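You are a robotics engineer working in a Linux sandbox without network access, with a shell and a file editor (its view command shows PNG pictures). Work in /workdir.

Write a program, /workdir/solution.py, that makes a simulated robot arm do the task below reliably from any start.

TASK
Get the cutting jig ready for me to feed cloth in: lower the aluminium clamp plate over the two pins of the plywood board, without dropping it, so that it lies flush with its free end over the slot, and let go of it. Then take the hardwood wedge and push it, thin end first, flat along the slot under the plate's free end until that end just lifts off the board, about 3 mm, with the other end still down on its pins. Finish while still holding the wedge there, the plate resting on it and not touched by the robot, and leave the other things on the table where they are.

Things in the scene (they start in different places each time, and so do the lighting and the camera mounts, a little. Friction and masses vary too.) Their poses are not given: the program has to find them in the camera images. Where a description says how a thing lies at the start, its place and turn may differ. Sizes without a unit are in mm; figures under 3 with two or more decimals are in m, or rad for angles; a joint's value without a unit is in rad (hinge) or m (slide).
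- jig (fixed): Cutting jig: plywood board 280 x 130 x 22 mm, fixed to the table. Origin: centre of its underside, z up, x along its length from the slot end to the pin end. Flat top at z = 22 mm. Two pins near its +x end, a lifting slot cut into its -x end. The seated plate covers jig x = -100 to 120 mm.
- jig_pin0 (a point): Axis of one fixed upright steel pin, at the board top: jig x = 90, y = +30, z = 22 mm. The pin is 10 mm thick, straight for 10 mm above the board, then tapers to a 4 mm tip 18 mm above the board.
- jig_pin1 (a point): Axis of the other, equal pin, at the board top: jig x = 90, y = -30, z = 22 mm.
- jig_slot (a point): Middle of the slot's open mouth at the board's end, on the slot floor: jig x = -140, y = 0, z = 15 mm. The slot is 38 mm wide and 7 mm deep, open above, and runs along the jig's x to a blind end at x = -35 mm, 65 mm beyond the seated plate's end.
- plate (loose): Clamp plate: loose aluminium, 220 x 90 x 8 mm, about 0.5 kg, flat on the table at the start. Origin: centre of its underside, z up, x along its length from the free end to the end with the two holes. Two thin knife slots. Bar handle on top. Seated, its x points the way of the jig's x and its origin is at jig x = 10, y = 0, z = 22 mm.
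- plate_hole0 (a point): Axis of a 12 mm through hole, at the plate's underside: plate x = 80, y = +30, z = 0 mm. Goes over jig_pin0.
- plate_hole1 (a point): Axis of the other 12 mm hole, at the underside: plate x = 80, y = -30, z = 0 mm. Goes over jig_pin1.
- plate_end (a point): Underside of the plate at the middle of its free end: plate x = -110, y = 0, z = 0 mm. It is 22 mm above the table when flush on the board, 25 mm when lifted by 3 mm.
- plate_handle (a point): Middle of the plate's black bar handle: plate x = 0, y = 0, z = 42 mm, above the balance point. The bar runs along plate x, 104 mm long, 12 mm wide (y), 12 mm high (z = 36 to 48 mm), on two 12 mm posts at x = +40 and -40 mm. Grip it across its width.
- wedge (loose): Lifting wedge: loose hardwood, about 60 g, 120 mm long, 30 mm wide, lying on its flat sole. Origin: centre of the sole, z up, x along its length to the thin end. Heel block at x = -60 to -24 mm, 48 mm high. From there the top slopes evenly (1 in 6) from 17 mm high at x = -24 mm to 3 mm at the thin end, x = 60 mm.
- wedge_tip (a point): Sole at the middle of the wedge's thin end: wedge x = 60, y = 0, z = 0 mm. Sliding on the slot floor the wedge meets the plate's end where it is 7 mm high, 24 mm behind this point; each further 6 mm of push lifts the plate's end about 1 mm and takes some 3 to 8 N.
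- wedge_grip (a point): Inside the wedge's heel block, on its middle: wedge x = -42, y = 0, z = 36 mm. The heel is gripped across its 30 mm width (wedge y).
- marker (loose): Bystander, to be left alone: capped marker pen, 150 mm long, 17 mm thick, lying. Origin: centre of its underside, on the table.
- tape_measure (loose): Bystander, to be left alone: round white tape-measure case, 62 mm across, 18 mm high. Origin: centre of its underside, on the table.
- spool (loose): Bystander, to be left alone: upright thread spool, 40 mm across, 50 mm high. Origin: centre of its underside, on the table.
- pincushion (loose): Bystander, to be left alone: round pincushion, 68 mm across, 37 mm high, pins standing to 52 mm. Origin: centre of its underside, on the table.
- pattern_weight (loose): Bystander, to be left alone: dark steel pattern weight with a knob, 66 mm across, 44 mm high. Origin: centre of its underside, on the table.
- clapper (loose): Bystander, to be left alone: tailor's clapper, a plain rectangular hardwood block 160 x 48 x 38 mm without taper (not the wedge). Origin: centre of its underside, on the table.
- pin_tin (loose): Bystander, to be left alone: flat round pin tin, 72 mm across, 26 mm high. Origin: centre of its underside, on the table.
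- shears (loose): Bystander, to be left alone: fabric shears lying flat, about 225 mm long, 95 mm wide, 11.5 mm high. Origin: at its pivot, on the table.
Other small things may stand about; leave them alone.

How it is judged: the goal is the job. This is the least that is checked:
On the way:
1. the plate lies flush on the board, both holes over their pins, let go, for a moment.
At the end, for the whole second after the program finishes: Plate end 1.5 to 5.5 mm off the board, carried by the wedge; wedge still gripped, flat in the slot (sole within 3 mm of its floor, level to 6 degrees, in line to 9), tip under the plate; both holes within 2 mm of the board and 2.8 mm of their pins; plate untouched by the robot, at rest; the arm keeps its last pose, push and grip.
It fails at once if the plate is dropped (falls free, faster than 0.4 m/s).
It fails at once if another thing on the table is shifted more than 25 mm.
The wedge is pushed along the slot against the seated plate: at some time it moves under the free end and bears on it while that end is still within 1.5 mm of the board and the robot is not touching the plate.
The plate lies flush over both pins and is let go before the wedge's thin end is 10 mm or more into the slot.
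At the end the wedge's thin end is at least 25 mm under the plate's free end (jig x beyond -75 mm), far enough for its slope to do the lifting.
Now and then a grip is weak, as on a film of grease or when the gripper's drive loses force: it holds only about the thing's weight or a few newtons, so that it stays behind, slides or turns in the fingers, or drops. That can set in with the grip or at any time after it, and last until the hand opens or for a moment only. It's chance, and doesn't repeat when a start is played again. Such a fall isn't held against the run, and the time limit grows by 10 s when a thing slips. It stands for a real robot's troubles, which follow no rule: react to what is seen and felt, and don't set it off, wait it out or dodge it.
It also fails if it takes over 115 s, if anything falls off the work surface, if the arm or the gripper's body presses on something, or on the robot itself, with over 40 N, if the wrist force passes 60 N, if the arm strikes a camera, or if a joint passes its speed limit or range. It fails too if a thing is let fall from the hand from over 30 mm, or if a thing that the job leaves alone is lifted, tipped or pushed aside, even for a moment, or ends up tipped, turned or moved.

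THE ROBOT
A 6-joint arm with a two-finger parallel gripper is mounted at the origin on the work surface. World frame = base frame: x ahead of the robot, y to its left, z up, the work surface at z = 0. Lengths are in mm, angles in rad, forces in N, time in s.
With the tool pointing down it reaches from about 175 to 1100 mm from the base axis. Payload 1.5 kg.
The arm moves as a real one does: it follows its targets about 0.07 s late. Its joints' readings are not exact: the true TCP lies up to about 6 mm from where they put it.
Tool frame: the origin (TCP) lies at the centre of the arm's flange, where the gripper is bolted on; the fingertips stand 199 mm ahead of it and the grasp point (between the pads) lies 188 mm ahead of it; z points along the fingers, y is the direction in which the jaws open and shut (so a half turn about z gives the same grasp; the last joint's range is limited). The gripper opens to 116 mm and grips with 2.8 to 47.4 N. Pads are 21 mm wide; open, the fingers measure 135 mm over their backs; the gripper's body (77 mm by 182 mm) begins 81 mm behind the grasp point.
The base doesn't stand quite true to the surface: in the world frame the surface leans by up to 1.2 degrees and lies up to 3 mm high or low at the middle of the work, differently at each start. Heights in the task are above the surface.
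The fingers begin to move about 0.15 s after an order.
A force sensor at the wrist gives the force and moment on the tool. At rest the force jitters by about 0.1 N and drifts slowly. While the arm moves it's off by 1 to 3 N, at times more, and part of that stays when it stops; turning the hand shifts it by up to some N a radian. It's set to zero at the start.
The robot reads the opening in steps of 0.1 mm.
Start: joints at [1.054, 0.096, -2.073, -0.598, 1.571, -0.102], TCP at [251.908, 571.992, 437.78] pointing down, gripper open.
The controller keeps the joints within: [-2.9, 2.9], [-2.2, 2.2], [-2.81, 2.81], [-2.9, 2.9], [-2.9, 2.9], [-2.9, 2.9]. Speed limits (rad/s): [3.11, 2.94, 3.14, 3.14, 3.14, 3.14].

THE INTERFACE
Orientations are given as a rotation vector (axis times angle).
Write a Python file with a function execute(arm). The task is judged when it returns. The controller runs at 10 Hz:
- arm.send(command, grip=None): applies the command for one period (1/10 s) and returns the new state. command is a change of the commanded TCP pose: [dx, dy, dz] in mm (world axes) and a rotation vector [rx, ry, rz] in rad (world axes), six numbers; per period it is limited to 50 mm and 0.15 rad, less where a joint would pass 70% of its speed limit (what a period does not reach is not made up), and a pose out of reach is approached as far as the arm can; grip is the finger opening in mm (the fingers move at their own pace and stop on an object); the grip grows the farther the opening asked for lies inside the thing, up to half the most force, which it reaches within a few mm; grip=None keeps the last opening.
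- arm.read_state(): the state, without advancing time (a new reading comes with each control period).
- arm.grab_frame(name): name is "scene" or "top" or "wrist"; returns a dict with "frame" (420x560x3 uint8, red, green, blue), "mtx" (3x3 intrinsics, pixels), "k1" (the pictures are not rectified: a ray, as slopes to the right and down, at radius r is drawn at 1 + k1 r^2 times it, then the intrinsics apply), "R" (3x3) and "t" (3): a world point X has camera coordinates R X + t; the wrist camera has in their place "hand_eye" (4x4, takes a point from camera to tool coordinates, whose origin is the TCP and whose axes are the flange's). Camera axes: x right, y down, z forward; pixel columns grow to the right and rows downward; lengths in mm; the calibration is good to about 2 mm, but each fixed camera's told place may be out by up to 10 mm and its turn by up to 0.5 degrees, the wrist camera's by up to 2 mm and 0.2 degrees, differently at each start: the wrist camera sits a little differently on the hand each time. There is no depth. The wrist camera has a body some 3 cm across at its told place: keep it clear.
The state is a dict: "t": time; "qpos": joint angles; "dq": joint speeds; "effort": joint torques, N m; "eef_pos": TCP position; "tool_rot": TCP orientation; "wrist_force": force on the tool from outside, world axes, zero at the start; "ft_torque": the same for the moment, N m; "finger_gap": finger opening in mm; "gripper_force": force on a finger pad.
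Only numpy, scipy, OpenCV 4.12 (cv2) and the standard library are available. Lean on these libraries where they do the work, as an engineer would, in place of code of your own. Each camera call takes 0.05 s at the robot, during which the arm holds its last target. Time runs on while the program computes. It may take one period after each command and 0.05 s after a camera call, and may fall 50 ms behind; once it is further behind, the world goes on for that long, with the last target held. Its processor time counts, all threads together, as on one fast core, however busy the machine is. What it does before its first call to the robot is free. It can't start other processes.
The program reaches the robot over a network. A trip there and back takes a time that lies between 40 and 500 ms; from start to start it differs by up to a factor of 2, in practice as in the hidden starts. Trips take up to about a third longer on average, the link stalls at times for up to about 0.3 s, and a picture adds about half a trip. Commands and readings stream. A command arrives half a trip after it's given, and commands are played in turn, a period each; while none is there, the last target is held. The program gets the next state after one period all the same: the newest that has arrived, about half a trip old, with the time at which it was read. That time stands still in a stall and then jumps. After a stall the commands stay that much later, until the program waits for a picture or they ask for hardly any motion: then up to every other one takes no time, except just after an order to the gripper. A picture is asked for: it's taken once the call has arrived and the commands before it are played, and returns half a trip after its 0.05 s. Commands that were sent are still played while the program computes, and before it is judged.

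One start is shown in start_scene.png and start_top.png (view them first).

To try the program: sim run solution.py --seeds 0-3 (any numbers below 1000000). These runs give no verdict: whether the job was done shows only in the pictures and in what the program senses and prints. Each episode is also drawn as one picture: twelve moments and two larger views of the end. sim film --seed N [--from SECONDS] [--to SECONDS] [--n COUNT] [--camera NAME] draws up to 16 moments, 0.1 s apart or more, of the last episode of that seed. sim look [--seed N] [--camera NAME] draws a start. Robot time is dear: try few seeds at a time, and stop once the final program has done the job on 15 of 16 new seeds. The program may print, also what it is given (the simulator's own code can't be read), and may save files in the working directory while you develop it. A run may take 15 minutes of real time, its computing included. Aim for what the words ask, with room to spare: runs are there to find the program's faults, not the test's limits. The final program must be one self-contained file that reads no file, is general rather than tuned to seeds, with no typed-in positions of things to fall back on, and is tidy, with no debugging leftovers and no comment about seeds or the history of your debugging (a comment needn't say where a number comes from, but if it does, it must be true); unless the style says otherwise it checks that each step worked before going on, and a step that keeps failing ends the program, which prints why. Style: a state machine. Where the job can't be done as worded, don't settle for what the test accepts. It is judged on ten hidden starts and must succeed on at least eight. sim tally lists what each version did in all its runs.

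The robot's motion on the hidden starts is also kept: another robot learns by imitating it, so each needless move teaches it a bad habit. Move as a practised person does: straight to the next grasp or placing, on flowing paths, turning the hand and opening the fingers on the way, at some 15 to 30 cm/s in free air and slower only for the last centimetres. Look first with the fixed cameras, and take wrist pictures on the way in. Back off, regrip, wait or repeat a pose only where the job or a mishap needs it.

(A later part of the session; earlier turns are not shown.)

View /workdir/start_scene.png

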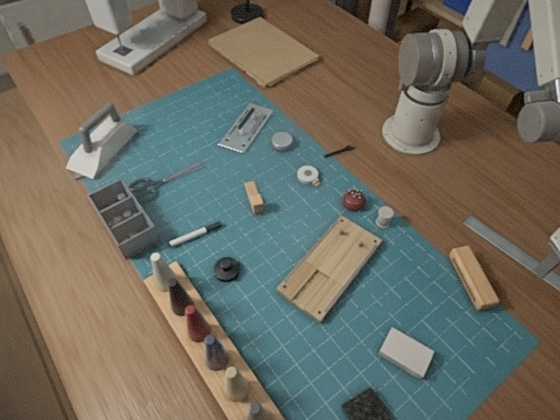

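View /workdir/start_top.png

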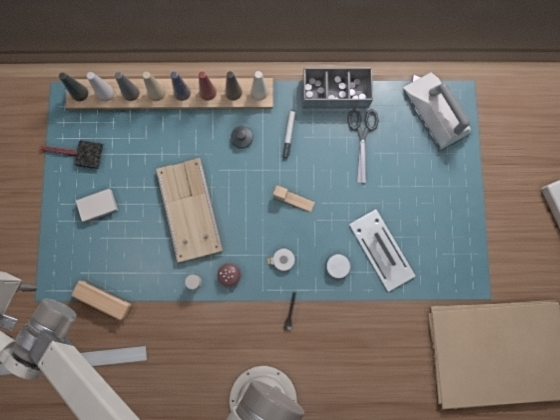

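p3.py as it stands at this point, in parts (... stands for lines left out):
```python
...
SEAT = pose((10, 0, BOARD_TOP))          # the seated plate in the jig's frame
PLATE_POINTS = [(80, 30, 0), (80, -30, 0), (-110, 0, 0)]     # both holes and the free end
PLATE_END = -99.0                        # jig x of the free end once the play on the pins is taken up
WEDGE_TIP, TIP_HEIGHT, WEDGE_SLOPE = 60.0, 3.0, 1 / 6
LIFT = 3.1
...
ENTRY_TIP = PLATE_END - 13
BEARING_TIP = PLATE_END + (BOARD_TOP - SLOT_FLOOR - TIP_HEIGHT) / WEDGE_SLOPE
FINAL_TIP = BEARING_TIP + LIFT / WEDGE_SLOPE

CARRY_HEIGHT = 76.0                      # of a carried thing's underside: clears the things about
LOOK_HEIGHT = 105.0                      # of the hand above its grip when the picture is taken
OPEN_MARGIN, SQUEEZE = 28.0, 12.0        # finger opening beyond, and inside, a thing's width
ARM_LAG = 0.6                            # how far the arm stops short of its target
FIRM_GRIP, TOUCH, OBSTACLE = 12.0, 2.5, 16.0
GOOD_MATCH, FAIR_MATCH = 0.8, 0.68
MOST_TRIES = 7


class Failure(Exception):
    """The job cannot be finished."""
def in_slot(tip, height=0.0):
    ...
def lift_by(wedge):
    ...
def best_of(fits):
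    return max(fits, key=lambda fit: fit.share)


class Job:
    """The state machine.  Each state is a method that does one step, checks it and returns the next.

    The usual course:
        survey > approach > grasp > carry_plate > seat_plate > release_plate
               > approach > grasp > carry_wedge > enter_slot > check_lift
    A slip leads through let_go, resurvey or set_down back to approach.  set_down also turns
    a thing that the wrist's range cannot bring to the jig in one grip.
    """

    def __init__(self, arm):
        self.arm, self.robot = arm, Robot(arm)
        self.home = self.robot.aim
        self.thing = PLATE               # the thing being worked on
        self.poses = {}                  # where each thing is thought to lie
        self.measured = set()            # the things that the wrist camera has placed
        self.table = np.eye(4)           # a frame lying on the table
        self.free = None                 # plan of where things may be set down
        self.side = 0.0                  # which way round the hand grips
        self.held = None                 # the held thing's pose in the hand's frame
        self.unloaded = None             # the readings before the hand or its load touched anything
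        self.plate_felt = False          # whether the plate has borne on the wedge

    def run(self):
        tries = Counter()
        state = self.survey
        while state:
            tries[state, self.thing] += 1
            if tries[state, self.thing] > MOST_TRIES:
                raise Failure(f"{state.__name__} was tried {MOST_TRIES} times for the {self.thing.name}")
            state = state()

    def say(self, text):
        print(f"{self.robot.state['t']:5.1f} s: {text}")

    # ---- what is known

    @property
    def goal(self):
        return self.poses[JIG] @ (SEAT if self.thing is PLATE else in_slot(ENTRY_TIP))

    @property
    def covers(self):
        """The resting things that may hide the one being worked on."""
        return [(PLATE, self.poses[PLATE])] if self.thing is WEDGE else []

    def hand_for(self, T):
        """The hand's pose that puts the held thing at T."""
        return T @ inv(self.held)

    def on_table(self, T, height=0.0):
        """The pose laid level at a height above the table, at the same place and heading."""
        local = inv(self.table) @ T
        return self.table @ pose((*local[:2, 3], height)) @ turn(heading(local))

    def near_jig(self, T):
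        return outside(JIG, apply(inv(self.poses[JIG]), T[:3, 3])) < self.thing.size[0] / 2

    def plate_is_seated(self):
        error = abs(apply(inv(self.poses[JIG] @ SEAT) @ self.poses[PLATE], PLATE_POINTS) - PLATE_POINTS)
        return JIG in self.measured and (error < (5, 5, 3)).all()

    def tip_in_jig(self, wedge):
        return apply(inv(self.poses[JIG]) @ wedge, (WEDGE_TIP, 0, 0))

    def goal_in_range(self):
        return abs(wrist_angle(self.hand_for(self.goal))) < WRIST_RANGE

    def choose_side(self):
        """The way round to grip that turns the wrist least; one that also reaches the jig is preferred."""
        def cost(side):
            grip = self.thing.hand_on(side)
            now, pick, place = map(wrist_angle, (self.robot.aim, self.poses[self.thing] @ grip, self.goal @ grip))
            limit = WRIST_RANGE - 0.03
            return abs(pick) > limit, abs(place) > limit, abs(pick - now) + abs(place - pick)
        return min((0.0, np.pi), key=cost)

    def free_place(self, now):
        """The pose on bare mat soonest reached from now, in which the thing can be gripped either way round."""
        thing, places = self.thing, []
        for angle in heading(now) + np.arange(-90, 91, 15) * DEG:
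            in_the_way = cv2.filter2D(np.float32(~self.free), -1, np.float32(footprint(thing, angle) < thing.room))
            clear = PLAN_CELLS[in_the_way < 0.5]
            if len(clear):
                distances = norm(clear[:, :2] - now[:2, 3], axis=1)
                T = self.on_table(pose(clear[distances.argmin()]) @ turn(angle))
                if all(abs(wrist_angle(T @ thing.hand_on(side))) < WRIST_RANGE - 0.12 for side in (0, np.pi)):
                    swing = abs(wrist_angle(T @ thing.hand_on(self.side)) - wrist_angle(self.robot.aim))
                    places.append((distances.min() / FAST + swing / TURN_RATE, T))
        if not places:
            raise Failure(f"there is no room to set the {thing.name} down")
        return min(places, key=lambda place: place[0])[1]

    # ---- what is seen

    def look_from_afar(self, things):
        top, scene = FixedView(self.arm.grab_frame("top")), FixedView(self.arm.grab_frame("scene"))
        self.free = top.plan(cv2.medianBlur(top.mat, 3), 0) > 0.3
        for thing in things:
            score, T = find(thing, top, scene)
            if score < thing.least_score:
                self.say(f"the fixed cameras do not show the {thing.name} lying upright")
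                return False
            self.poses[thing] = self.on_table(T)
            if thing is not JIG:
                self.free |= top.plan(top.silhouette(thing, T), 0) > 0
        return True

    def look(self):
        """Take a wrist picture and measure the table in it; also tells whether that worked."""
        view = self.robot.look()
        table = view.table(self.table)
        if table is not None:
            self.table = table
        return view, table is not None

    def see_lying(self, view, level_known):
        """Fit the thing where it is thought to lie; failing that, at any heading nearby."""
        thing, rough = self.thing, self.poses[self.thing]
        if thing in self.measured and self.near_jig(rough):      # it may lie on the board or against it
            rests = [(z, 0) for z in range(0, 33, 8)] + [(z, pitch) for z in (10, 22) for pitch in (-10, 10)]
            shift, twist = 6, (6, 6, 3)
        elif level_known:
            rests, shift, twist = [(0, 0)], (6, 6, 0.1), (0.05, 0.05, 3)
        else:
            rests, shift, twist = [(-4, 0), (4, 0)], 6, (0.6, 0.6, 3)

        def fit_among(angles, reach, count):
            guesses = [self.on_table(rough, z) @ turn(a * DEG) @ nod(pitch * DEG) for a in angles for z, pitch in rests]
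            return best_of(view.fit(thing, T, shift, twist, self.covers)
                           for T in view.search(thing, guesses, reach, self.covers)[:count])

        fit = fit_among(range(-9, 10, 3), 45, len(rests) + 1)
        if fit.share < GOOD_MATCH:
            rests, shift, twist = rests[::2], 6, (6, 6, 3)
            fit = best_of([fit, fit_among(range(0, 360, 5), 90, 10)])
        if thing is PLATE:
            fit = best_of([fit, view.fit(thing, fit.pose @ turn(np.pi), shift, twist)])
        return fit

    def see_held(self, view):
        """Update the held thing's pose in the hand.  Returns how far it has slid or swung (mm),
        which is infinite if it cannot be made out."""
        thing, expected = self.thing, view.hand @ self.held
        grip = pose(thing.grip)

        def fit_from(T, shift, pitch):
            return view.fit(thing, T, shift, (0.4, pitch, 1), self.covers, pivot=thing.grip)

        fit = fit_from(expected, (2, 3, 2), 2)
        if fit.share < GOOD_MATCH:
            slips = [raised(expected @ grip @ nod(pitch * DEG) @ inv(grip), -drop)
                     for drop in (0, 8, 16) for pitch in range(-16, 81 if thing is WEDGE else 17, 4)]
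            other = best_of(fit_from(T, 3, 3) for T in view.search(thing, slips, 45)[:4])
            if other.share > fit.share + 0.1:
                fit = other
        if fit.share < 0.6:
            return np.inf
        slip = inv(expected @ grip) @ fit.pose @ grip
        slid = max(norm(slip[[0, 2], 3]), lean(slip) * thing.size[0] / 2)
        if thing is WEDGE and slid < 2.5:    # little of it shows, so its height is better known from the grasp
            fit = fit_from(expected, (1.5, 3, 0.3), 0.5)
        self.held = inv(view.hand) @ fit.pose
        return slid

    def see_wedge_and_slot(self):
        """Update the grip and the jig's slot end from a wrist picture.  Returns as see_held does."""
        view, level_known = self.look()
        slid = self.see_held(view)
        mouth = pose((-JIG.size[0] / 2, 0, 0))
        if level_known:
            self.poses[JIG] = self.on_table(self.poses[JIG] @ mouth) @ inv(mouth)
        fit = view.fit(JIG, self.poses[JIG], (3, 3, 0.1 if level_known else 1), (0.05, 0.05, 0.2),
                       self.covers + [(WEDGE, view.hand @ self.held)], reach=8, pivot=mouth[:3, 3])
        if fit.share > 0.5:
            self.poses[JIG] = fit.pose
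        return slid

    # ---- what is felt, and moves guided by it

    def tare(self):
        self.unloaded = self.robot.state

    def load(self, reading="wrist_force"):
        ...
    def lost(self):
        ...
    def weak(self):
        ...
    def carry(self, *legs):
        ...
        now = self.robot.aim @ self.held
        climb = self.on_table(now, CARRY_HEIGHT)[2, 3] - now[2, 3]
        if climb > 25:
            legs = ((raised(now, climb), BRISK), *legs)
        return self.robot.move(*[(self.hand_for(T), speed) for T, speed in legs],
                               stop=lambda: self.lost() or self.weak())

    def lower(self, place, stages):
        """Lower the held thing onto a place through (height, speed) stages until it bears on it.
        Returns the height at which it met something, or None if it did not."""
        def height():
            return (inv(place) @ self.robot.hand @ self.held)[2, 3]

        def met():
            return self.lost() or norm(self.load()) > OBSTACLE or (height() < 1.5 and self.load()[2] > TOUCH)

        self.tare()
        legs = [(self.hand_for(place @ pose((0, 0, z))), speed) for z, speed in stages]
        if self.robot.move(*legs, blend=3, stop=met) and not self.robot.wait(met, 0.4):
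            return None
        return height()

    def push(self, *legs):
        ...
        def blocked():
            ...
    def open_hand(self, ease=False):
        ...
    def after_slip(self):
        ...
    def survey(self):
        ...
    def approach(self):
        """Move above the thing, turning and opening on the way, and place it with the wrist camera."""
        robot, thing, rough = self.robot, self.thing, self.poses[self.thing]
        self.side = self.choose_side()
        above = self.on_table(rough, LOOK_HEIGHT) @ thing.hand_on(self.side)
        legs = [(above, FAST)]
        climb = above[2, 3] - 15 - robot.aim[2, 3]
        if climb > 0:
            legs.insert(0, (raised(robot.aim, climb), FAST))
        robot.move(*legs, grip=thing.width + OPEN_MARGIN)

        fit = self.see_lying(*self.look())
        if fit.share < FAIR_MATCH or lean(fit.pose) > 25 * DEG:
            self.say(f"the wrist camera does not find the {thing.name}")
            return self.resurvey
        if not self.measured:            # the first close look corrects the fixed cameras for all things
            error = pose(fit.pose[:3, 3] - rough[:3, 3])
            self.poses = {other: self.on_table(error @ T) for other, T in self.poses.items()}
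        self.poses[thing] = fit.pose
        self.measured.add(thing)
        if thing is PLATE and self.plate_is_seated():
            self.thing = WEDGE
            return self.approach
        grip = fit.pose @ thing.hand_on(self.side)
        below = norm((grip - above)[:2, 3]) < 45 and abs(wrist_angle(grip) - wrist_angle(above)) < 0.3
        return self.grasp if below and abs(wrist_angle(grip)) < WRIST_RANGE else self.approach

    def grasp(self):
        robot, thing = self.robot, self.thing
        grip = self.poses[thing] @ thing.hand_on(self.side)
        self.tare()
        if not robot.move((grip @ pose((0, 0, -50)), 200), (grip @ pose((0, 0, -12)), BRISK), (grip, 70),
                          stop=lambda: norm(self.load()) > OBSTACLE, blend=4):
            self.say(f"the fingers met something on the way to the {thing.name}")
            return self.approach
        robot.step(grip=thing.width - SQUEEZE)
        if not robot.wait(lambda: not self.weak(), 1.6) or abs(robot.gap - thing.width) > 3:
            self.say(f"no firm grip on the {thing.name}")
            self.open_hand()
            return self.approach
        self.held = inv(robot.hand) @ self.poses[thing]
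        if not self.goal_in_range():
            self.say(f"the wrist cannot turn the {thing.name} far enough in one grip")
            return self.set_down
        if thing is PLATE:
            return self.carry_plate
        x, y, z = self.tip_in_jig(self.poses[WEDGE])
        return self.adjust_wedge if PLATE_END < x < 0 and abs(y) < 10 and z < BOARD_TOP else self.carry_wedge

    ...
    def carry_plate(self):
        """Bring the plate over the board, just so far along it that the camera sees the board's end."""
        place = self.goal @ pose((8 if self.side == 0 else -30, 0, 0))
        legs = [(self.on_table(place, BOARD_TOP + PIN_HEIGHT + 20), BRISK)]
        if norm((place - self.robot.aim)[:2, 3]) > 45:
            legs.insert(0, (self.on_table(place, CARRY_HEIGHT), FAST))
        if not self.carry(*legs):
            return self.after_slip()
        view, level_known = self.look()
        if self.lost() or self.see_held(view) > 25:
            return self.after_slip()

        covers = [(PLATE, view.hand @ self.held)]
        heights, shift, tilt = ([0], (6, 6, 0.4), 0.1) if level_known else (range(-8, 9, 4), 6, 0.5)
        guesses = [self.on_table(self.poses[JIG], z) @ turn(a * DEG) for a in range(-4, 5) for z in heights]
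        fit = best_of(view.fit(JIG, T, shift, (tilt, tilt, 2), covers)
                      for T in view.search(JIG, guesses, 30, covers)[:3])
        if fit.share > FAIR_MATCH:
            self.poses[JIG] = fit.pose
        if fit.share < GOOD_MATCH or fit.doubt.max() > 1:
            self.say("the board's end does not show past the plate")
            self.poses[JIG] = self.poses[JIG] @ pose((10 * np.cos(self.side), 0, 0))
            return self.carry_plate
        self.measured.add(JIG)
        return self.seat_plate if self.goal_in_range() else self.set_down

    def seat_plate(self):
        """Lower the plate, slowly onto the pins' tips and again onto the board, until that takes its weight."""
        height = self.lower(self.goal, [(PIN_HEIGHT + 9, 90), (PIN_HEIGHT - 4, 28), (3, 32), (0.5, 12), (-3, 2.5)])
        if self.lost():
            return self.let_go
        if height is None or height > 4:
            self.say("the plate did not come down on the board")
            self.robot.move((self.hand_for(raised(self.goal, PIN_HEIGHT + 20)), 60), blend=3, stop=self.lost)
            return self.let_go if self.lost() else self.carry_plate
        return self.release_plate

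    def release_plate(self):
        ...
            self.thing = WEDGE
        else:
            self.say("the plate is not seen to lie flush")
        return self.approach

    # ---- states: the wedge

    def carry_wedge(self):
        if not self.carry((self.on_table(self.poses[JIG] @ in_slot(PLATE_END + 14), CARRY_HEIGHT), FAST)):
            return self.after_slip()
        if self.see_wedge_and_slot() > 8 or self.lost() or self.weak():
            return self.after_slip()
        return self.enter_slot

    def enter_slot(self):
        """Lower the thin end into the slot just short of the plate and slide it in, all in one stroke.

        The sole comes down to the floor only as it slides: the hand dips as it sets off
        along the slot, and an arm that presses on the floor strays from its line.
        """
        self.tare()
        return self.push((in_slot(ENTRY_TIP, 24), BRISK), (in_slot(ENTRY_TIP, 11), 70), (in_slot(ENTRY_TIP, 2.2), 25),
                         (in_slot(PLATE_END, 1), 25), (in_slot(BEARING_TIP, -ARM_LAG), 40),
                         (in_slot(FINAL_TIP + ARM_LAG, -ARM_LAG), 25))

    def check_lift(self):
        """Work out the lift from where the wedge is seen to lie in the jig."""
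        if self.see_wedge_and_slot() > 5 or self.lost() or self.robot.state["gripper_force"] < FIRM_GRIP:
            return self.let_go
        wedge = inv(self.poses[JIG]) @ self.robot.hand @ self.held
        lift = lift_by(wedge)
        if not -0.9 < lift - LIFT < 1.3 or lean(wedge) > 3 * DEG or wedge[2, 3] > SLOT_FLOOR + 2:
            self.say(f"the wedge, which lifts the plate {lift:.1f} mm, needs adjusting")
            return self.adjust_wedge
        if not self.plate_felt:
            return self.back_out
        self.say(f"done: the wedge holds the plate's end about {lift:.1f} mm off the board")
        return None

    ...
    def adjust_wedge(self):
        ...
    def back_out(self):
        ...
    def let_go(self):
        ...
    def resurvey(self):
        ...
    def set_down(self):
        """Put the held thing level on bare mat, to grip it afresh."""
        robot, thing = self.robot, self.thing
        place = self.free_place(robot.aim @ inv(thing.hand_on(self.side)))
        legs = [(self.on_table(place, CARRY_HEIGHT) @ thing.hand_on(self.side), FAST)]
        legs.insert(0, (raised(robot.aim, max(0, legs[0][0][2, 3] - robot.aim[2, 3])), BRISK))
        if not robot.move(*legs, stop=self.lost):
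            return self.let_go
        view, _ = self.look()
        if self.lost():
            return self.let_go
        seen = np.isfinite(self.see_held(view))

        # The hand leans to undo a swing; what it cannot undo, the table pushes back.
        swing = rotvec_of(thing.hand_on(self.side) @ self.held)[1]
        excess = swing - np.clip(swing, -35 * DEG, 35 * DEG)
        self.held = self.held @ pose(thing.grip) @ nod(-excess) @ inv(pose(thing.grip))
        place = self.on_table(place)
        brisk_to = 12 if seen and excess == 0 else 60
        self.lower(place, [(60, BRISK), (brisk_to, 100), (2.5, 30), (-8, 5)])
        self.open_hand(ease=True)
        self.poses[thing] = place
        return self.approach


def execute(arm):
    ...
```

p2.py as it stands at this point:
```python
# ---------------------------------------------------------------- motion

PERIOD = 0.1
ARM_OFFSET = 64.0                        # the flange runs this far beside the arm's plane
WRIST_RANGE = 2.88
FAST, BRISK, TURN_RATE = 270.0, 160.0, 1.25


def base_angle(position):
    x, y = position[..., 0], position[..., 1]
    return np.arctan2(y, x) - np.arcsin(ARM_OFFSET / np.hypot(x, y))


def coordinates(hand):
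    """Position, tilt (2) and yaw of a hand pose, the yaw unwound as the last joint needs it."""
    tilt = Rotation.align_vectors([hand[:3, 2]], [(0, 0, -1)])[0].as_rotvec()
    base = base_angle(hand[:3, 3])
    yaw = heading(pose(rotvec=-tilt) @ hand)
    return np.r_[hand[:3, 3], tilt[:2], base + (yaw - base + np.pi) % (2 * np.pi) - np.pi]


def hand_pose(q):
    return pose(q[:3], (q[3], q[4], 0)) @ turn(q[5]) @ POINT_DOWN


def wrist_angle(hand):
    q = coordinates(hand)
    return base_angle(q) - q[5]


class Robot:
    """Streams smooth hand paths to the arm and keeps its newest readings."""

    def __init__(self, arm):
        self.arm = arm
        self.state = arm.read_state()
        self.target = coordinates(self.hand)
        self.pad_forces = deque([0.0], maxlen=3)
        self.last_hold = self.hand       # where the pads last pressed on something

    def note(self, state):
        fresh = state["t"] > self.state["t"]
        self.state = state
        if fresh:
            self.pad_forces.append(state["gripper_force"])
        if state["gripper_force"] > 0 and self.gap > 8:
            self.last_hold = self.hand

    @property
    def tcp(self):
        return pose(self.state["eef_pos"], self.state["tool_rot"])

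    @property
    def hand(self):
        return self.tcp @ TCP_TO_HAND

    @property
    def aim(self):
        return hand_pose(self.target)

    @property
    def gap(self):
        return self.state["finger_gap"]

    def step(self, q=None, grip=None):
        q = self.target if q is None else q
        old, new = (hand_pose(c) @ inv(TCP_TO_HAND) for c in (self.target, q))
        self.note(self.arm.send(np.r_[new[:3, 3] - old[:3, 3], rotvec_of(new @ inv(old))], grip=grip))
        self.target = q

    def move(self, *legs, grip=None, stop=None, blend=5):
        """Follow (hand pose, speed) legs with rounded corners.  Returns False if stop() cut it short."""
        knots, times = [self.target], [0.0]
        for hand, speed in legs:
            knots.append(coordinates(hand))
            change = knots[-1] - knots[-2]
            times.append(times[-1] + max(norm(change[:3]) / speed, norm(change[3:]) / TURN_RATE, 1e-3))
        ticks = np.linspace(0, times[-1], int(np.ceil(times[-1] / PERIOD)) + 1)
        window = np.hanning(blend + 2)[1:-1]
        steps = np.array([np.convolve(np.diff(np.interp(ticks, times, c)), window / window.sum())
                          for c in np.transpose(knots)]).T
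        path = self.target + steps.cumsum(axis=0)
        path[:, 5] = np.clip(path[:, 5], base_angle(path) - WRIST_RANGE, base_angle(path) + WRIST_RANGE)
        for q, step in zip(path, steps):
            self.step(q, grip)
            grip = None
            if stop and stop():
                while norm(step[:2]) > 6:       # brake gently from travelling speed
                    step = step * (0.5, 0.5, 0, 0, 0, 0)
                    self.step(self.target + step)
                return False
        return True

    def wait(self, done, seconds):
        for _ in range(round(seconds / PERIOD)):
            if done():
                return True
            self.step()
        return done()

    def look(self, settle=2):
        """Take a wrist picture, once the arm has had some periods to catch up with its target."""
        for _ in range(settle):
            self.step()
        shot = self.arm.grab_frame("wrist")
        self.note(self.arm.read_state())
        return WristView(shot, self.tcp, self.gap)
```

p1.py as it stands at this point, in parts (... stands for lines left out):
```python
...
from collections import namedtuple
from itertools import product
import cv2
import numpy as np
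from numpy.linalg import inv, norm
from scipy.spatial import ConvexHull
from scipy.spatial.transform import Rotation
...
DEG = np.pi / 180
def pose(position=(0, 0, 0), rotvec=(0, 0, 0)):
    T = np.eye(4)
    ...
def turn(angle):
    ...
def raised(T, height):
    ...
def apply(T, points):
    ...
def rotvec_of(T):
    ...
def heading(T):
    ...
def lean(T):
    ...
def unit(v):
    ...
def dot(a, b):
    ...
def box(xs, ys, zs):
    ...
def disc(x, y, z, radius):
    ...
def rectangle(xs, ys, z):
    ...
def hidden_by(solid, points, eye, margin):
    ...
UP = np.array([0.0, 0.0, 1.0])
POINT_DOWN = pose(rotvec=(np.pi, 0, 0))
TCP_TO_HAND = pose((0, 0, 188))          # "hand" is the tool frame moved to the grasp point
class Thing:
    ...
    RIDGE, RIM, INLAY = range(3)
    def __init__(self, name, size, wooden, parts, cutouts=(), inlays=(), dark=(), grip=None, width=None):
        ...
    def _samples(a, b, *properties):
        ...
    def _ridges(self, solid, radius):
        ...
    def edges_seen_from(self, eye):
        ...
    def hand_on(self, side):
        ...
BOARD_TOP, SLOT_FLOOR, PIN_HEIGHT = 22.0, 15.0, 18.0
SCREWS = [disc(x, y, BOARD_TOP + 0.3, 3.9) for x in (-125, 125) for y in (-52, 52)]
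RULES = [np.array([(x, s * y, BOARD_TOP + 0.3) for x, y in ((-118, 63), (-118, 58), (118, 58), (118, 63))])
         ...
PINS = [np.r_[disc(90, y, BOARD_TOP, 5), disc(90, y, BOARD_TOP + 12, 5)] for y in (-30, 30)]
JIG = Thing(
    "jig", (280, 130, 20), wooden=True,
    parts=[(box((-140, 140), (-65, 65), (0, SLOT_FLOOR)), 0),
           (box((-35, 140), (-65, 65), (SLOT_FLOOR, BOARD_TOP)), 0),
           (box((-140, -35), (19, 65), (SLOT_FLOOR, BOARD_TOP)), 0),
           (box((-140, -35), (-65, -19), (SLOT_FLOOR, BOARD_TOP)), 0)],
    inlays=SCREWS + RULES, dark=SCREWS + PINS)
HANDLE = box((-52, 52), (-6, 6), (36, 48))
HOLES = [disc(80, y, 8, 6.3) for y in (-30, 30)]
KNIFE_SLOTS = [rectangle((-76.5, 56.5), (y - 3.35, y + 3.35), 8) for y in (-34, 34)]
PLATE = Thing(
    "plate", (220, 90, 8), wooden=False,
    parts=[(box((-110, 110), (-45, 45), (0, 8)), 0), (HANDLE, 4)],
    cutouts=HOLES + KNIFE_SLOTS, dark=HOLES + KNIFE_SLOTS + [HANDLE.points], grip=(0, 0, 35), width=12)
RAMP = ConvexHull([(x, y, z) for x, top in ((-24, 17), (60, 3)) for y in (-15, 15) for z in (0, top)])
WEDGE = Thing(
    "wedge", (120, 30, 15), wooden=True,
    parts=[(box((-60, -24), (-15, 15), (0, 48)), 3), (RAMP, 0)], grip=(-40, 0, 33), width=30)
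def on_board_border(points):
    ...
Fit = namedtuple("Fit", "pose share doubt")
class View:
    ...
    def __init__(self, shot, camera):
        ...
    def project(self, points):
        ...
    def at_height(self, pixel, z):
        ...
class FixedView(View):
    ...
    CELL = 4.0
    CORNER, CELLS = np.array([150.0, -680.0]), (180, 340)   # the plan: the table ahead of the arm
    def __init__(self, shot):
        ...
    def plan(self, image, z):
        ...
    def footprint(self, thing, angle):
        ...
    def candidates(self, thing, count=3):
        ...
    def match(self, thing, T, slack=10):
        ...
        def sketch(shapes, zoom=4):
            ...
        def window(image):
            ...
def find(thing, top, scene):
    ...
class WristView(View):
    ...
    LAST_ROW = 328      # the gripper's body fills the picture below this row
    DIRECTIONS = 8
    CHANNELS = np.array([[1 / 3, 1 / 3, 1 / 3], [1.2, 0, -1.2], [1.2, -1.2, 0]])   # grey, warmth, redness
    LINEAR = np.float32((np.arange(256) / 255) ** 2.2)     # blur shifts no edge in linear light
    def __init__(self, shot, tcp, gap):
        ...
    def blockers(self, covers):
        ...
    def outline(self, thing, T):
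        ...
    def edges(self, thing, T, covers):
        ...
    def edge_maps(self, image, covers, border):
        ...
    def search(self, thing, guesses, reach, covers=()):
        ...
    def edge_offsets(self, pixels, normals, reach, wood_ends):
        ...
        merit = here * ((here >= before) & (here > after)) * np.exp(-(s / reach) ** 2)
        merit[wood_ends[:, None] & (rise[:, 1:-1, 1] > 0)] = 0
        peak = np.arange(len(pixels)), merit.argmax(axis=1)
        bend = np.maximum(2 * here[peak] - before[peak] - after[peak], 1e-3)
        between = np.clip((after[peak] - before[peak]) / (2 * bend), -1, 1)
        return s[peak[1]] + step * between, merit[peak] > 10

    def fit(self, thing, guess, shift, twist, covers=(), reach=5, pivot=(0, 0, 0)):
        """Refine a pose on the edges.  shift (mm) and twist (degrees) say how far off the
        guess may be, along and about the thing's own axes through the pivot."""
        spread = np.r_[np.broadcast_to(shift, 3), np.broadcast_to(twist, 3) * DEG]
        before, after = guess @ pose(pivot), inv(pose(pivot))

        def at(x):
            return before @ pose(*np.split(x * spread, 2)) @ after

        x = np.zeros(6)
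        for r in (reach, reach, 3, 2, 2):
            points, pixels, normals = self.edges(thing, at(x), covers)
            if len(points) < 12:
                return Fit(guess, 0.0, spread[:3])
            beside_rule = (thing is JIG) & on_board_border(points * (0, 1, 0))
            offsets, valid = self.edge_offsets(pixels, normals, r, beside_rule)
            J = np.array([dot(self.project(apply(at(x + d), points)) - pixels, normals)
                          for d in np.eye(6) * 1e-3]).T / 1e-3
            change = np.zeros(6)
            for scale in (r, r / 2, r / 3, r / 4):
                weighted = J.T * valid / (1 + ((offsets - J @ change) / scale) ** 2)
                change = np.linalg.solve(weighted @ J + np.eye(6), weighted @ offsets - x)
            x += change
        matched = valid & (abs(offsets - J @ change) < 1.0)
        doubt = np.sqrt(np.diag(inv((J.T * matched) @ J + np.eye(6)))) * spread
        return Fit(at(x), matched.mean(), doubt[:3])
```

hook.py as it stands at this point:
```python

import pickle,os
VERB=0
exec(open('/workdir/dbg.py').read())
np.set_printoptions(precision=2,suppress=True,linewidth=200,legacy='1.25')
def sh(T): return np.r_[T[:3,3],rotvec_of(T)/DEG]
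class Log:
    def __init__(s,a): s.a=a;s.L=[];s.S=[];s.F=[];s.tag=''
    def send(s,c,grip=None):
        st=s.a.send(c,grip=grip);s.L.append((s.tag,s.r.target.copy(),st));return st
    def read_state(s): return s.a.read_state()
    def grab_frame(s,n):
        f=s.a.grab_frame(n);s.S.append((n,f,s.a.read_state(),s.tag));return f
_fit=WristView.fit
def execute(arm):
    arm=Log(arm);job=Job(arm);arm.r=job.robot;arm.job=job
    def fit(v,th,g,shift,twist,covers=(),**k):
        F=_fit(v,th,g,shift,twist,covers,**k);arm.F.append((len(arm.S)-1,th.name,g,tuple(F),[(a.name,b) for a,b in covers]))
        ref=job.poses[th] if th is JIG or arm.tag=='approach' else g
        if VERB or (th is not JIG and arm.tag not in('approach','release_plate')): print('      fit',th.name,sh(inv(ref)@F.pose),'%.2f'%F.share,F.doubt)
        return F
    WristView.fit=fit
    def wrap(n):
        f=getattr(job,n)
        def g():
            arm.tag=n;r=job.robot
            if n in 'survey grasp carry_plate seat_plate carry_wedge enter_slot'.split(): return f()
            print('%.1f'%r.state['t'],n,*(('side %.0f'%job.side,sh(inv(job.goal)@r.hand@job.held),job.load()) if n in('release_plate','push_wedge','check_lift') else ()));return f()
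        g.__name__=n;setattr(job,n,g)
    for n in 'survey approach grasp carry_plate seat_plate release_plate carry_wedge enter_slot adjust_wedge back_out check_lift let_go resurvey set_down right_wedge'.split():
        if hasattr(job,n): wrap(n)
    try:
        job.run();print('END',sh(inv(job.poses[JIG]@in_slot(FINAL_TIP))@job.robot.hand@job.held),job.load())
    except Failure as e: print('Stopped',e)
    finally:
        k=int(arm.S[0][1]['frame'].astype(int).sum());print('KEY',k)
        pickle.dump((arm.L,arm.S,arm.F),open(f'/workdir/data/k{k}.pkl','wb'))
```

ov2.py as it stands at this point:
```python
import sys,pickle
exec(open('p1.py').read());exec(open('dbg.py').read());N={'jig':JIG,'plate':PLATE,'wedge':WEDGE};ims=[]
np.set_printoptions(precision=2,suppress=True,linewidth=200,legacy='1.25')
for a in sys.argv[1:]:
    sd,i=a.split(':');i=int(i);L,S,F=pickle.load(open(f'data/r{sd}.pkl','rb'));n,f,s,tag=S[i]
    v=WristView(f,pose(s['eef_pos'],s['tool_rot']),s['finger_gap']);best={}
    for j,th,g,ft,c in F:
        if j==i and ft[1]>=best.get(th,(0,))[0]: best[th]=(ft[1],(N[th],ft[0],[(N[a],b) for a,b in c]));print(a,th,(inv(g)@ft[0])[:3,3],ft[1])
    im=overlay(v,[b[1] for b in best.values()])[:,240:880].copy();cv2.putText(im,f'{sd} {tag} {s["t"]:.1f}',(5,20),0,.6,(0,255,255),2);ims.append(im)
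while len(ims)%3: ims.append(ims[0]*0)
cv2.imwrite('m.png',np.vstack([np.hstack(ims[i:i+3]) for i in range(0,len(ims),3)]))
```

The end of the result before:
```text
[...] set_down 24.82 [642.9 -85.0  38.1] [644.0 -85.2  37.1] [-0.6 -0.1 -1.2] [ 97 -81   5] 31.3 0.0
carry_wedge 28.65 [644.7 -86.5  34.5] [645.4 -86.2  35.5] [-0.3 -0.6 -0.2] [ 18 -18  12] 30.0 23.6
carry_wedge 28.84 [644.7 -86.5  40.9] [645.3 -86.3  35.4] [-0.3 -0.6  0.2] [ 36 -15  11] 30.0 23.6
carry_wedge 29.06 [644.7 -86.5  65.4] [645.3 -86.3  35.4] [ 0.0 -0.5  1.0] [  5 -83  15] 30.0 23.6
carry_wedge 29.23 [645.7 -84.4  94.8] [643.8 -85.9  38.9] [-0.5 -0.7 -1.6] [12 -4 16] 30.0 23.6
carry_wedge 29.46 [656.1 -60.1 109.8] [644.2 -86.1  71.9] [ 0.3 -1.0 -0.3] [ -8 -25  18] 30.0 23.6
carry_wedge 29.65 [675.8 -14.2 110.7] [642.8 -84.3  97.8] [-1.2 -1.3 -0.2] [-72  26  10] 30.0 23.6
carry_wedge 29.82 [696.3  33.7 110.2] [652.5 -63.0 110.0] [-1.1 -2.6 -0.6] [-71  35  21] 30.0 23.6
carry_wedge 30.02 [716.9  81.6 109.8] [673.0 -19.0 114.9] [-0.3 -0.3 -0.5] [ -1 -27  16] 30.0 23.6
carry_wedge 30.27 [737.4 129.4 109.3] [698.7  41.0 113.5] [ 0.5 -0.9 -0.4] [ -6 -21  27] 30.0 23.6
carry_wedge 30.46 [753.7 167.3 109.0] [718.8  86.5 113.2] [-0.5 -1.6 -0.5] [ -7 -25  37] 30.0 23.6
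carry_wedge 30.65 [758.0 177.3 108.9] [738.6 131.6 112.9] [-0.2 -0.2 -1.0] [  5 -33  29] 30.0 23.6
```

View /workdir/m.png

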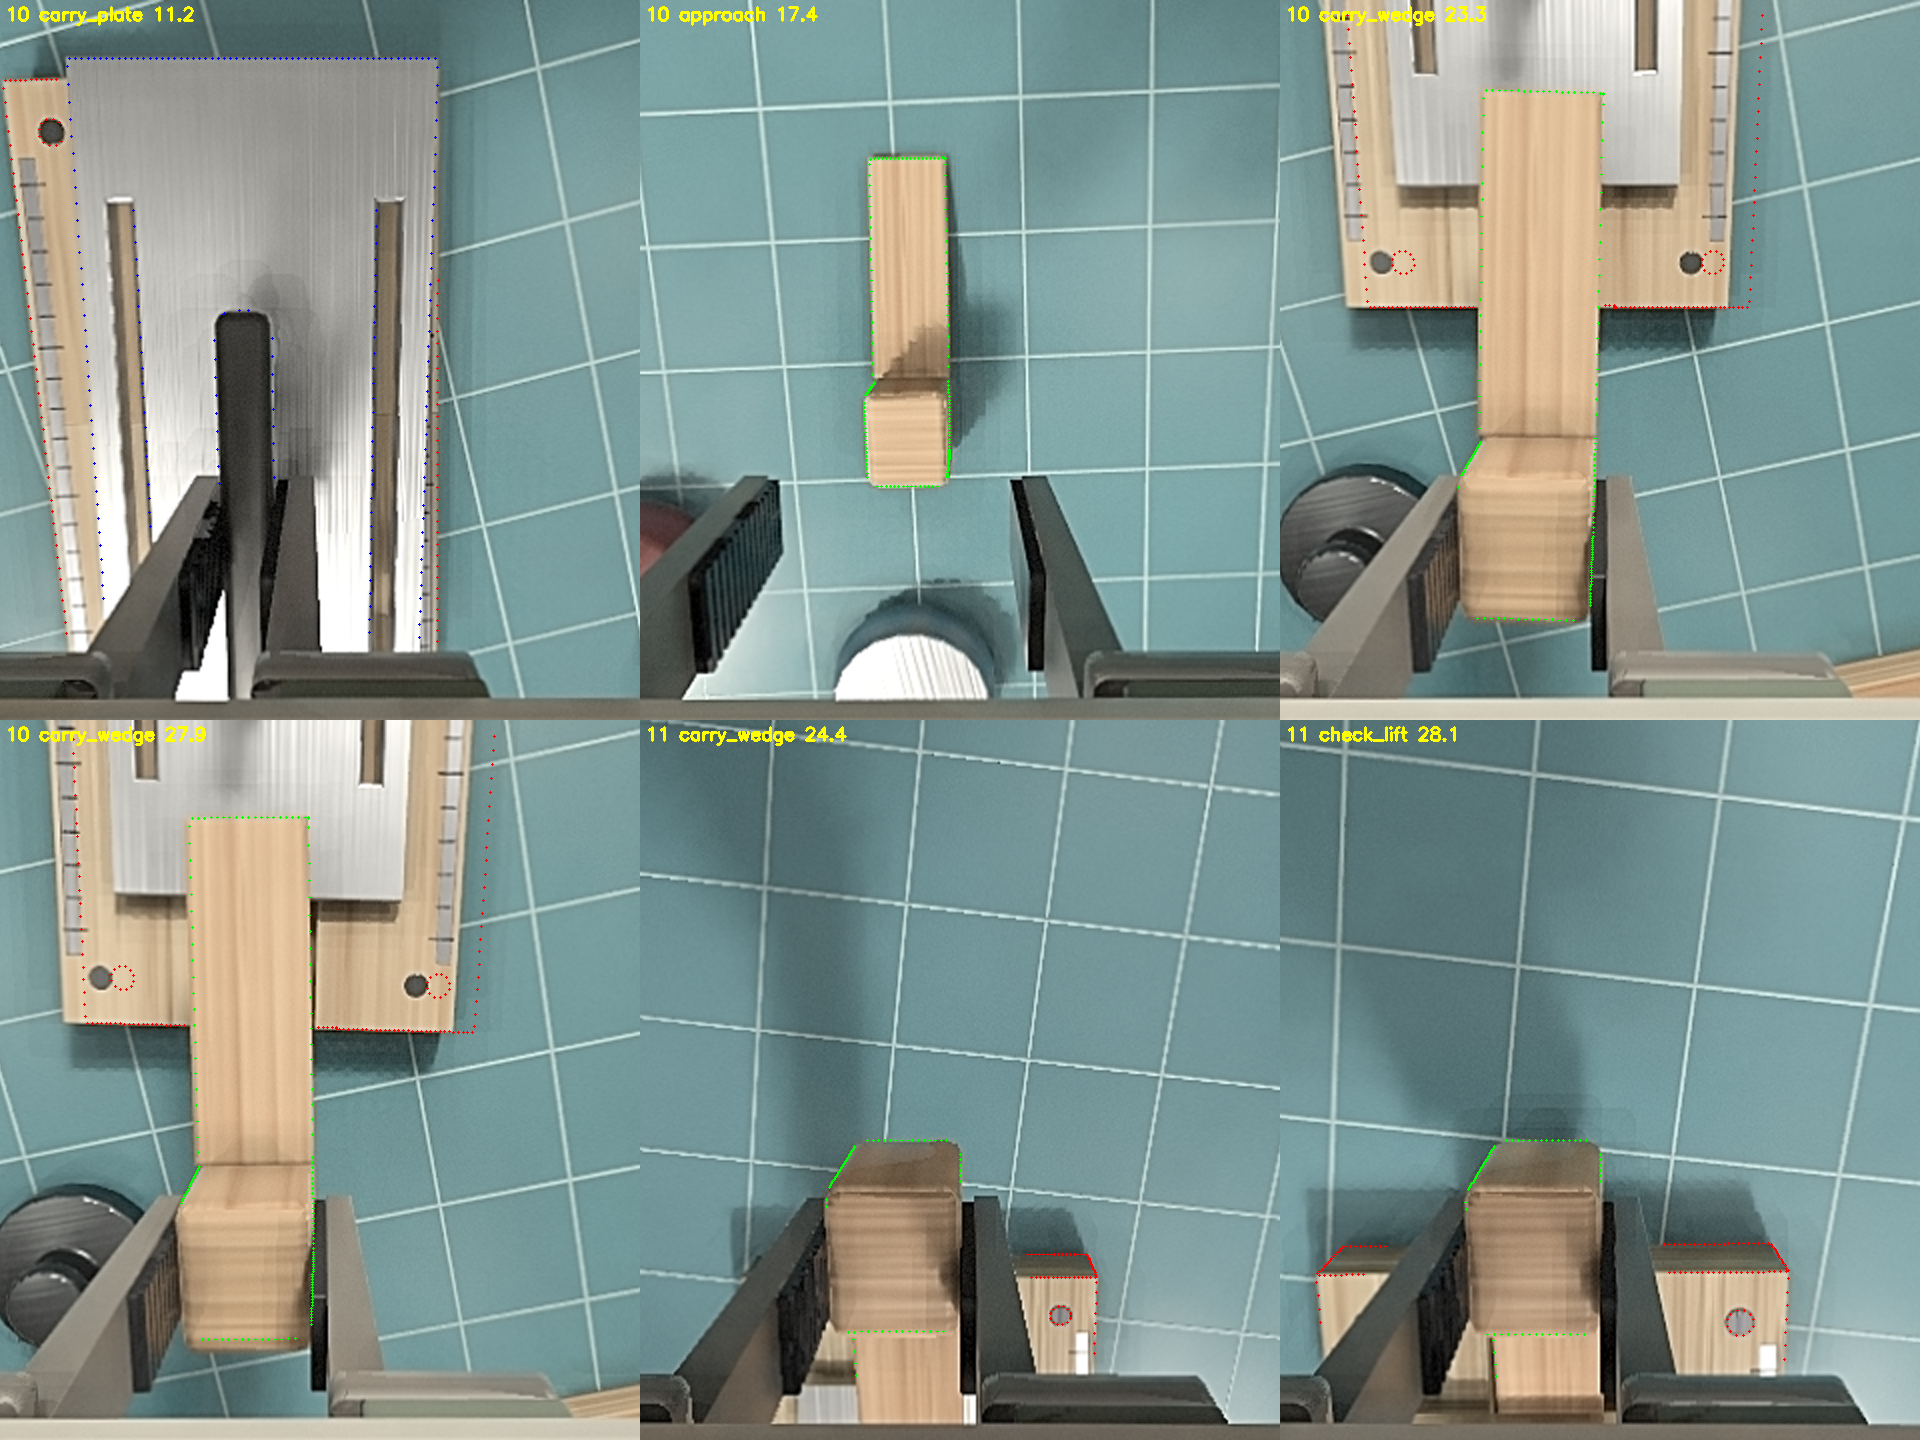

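```bash
cd /workdir; python3 - <<'E'
s=open('p3.py').read()
def cut(a,b,new):
    global s
    i=s.index(a);j=s.index(b,i);s=s[:i]+new+s[j:]
cut("    def see_wedge_and_slot","    # ---- what is felt",'''    def see_slot(self, view, level_known):
        """Update the jig from its slot end, seen past the held wedge.  False if it is not found."""
        mouth = pose((-JIG.size[0] / 2, 0, 0))
        covers = self.covers + [(WEDGE, view.hand @ self.held)]
        guess = self.on_table(self.poses[JIG] @ mouth) @ inv(mouth) if level_known else self.poses[JIG]
        fit = best_of(view.fit(JIG, T, (3, 3, 0.1 if level_known else 1), (0.05, 0.05, 0.3), covers, mouth[:3, 3])
                      for T in (*view.search(JIG, [guess], 22, covers), guess))
        if fit.share > FAIR_MATCH:
            self.poses[PLATE] = fit.pose @ inv(self.poses[JIG]) @ self.poses[PLATE]
            self.poses[JIG] = fit.pose
        return fit.share > FAIR_MATCH

''')
cut("    def carry_wedge","    def enter_slot",'''    def carry_wedge(self):
        """Bring the wedge over the slot; a camera behind the heel has to go a little farther to see the board."""
        place = self.goal @ pose((0 if self.side == 0 else 15, 0, 0))
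        if not self.carry((self.on_table(place, CARRY_HEIGHT), FAST)):
            return self.after_slip()
        view, level_known = self.look()
        if self.lost() or self.weak() or self.see_held(view) > 8:
            return self.after_slip()
        if not self.see_slot(view, level_known):
            self.say("the board's end does not show past the wedge")
            self.poses[JIG] = self.poses[JIG] @ pose((5, 0, 0))
            return self.carry_wedge
        return self.enter_slot

''')
s=s.replace('''        if self.see_wedge_and_slot() > 5 or self.lost() or self.robot.state["gripper_force"] < FIRM_GRIP:
            return self.let_go
''','''        view, level_known = self.look()
        if self.lost() or self.see_held(view) > 5 or self.robot.pad_forces[-1] < FIRM_GRIP:
            return self.let_go
        self.see_slot(view, level_known)
''')
s=s.replace("(in_slot(BEARING_TIP, -ARM_LAG), 40),\n                         (in_slot(FINAL_TIP + ARM_LAG, -ARM_LAG), 25))","(in_slot(BEARING_TIP), 40), (in_slot(FINAL_TIP + ARM_LAG, -ARM_LAG / 2), 25))")
s=s.replace("(in_slot(PLATE_END, 1), 25)","(in_slot(PLATE_END, 1.3), 25)")
s=s.replace("return self.grasp if below","return self.reach_down if below")
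s=s.replace("    def grasp(self):","    def reach_down(self):")
cut("        robot.step(grip=thing.width - SQUEEZE)","        self.held = inv(robot.hand)",'''        return self.grasp

    def grasp(self):
        robot, thing = self.robot, self.thing
        robot.step(grip=thing.width - SQUEEZE)
        firm = robot.wait(lambda: min(robot.pad_forces[-1], robot.pad_forces[-2]) > FIRM_GRIP, 1.8)
        between = abs(robot.gap - thing.width) < 3
        if not (firm and between):
            self.say(f"no firm grip on the {thing.name}")
            self.open_hand()
            return self.grasp if between else self.approach
''')
s=s.replace("approach > grasp","approach > reach_down > grasp")
s=s.replace("def lower(self, place, stages):","def lower(self, place, stages, feel_below):").replace("height() < 1.5 and","height() < feel_below and")
s=s.replace("(0.5, 12), (-3, 2.5)])","(0.5, 12), (-3, 2.5)],\n                            feel_below=1.5)").replace("(2.5, 30), (-8, 5)])","(4, 30), (-8, 6)], feel_below=6)")
s=s.replace("= 12.0, 2.5, 16.0","= 16.0, 2.5, 16.0")
open('p3.py','w').write(s)
s=open('p2.py').read().replace("deque([0.0], maxlen=3)","deque([0.0] * 3, maxlen=3)");open('p2.py','w').write(s)
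s=open('p1.py').read().replace("covers=(), reach=5, pivot","covers=(), pivot").replace("(reach, reach, 3, 2, 2)","(5, 5, 3, 2, 2)");open('p1.py','w').write(s)
s=open('hook.py').read().replace("survey approach grasp","survey approach reach_down grasp").replace("'survey grasp","'survey reach_down grasp").replace("(th is not JIG and arm.tag not in('approach','release_plate'))","0").replace("in('release_plate','push_wedge','check_lift')","in('check_lift',)").replace("seat_plate carry_wedge enter_slot'","seat_plate release_plate carry_wedge enter_slot'");open('hook.py','w').write(s)
E
cat > t5.py <<'E'
exec(open('solution.py').read())
import pickle,sys
np.set_printoptions(precision=1,suppress=True,linewidth=200,legacy='1.25')
mk=lambda f,s:WristView(f,pose(s['eef_pos'],s['tool_rot']),s['finger_gap']);rng=np.random.default_rng(0)
for sd in range(12):
    L,S,F=pickle.load(open(f'data/r{sd}.pkl','rb'))
    j,th,g,ft,c=[f for f in F if f[1]=='jig' and S[f[0]][3]=='carry_wedge'][0];v=mk(*S[j][1:3]);v.LAST_ROW=312;o=[]
    for k in range(5):
        J=Job.__new__(Job);J.thing=WEDGE;J.table=g;J.poses={JIG:ft[0]@pose((*rng.uniform(-7,7,2),0)),PLATE:c[0][1]};J.held=inv(v.hand)@c[1][1]
        o.append((J.see_slot(v,True),(inv(ft[0])@J.poses[JIG])[:2,3]))
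    print(sd,*[f'{int(a)}{b}' for a,b in o])
E
cat p1.py p2.py p3.py > solution.py; python3 t5.py
```

```text
0 1[-0. -0.] 1[-0.1  0. ] 1[0. 0.] 1[-0.  0.] 1[0. 0.]
1 1[-0.  0.] 1[-0.1  0. ] 1[-0.  0.] 1[-0.   0.1] 1[-0.   0.1]
2 1[-0.1  0. ] 1[-0.   0.1] 1[-0.   0.1] 1[0.1 0.1] 1[-0.   0.1]
3 1[-0.  -0.1] 1[-0.1 -0.1] 1[-0.  -0.1] 1[ 0. -0.] 1[ 0.  -0.1]
4 1[-0.  0.] 1[-0.  0.] 1[-0.  0.] 1[-0.  0.] 1[-0.  0.]
5 1[-0.1  0. ] 1[-0.1 -0. ] 1[ 0.1 -0. ] 1[0.1 0.1] 1[-0. -0.]
6 1[-0. -0.] 1[0.  0.1] 1[0. 0.] 1[0. 0.] 1[0. 0.]
7 1[0. 0.] 1[0. 0.] 1[-0. -0.] 1[-0. -0.] 1[-0. -0.]
8 1[-0.  0.] 1[-0.  0.] 1[-0.  0.] 1[-0.  0.] 1[ 0.1 -0.1]
9 1[-0. -0.] 1[0. 0.] 1[-0. -0.] 1[-0.  0.] 1[-0. -0.]
10 1[-0.   7.2] 1[-0.   7.2] 1[-0.   7.2] 1[-0.   7.2] 1[-0.   7.2]
11 1[0. 0.] 1[0.1 0. ] 1[0. 0.] 1[0.1 0. ] 1[0.1 0. ]
```

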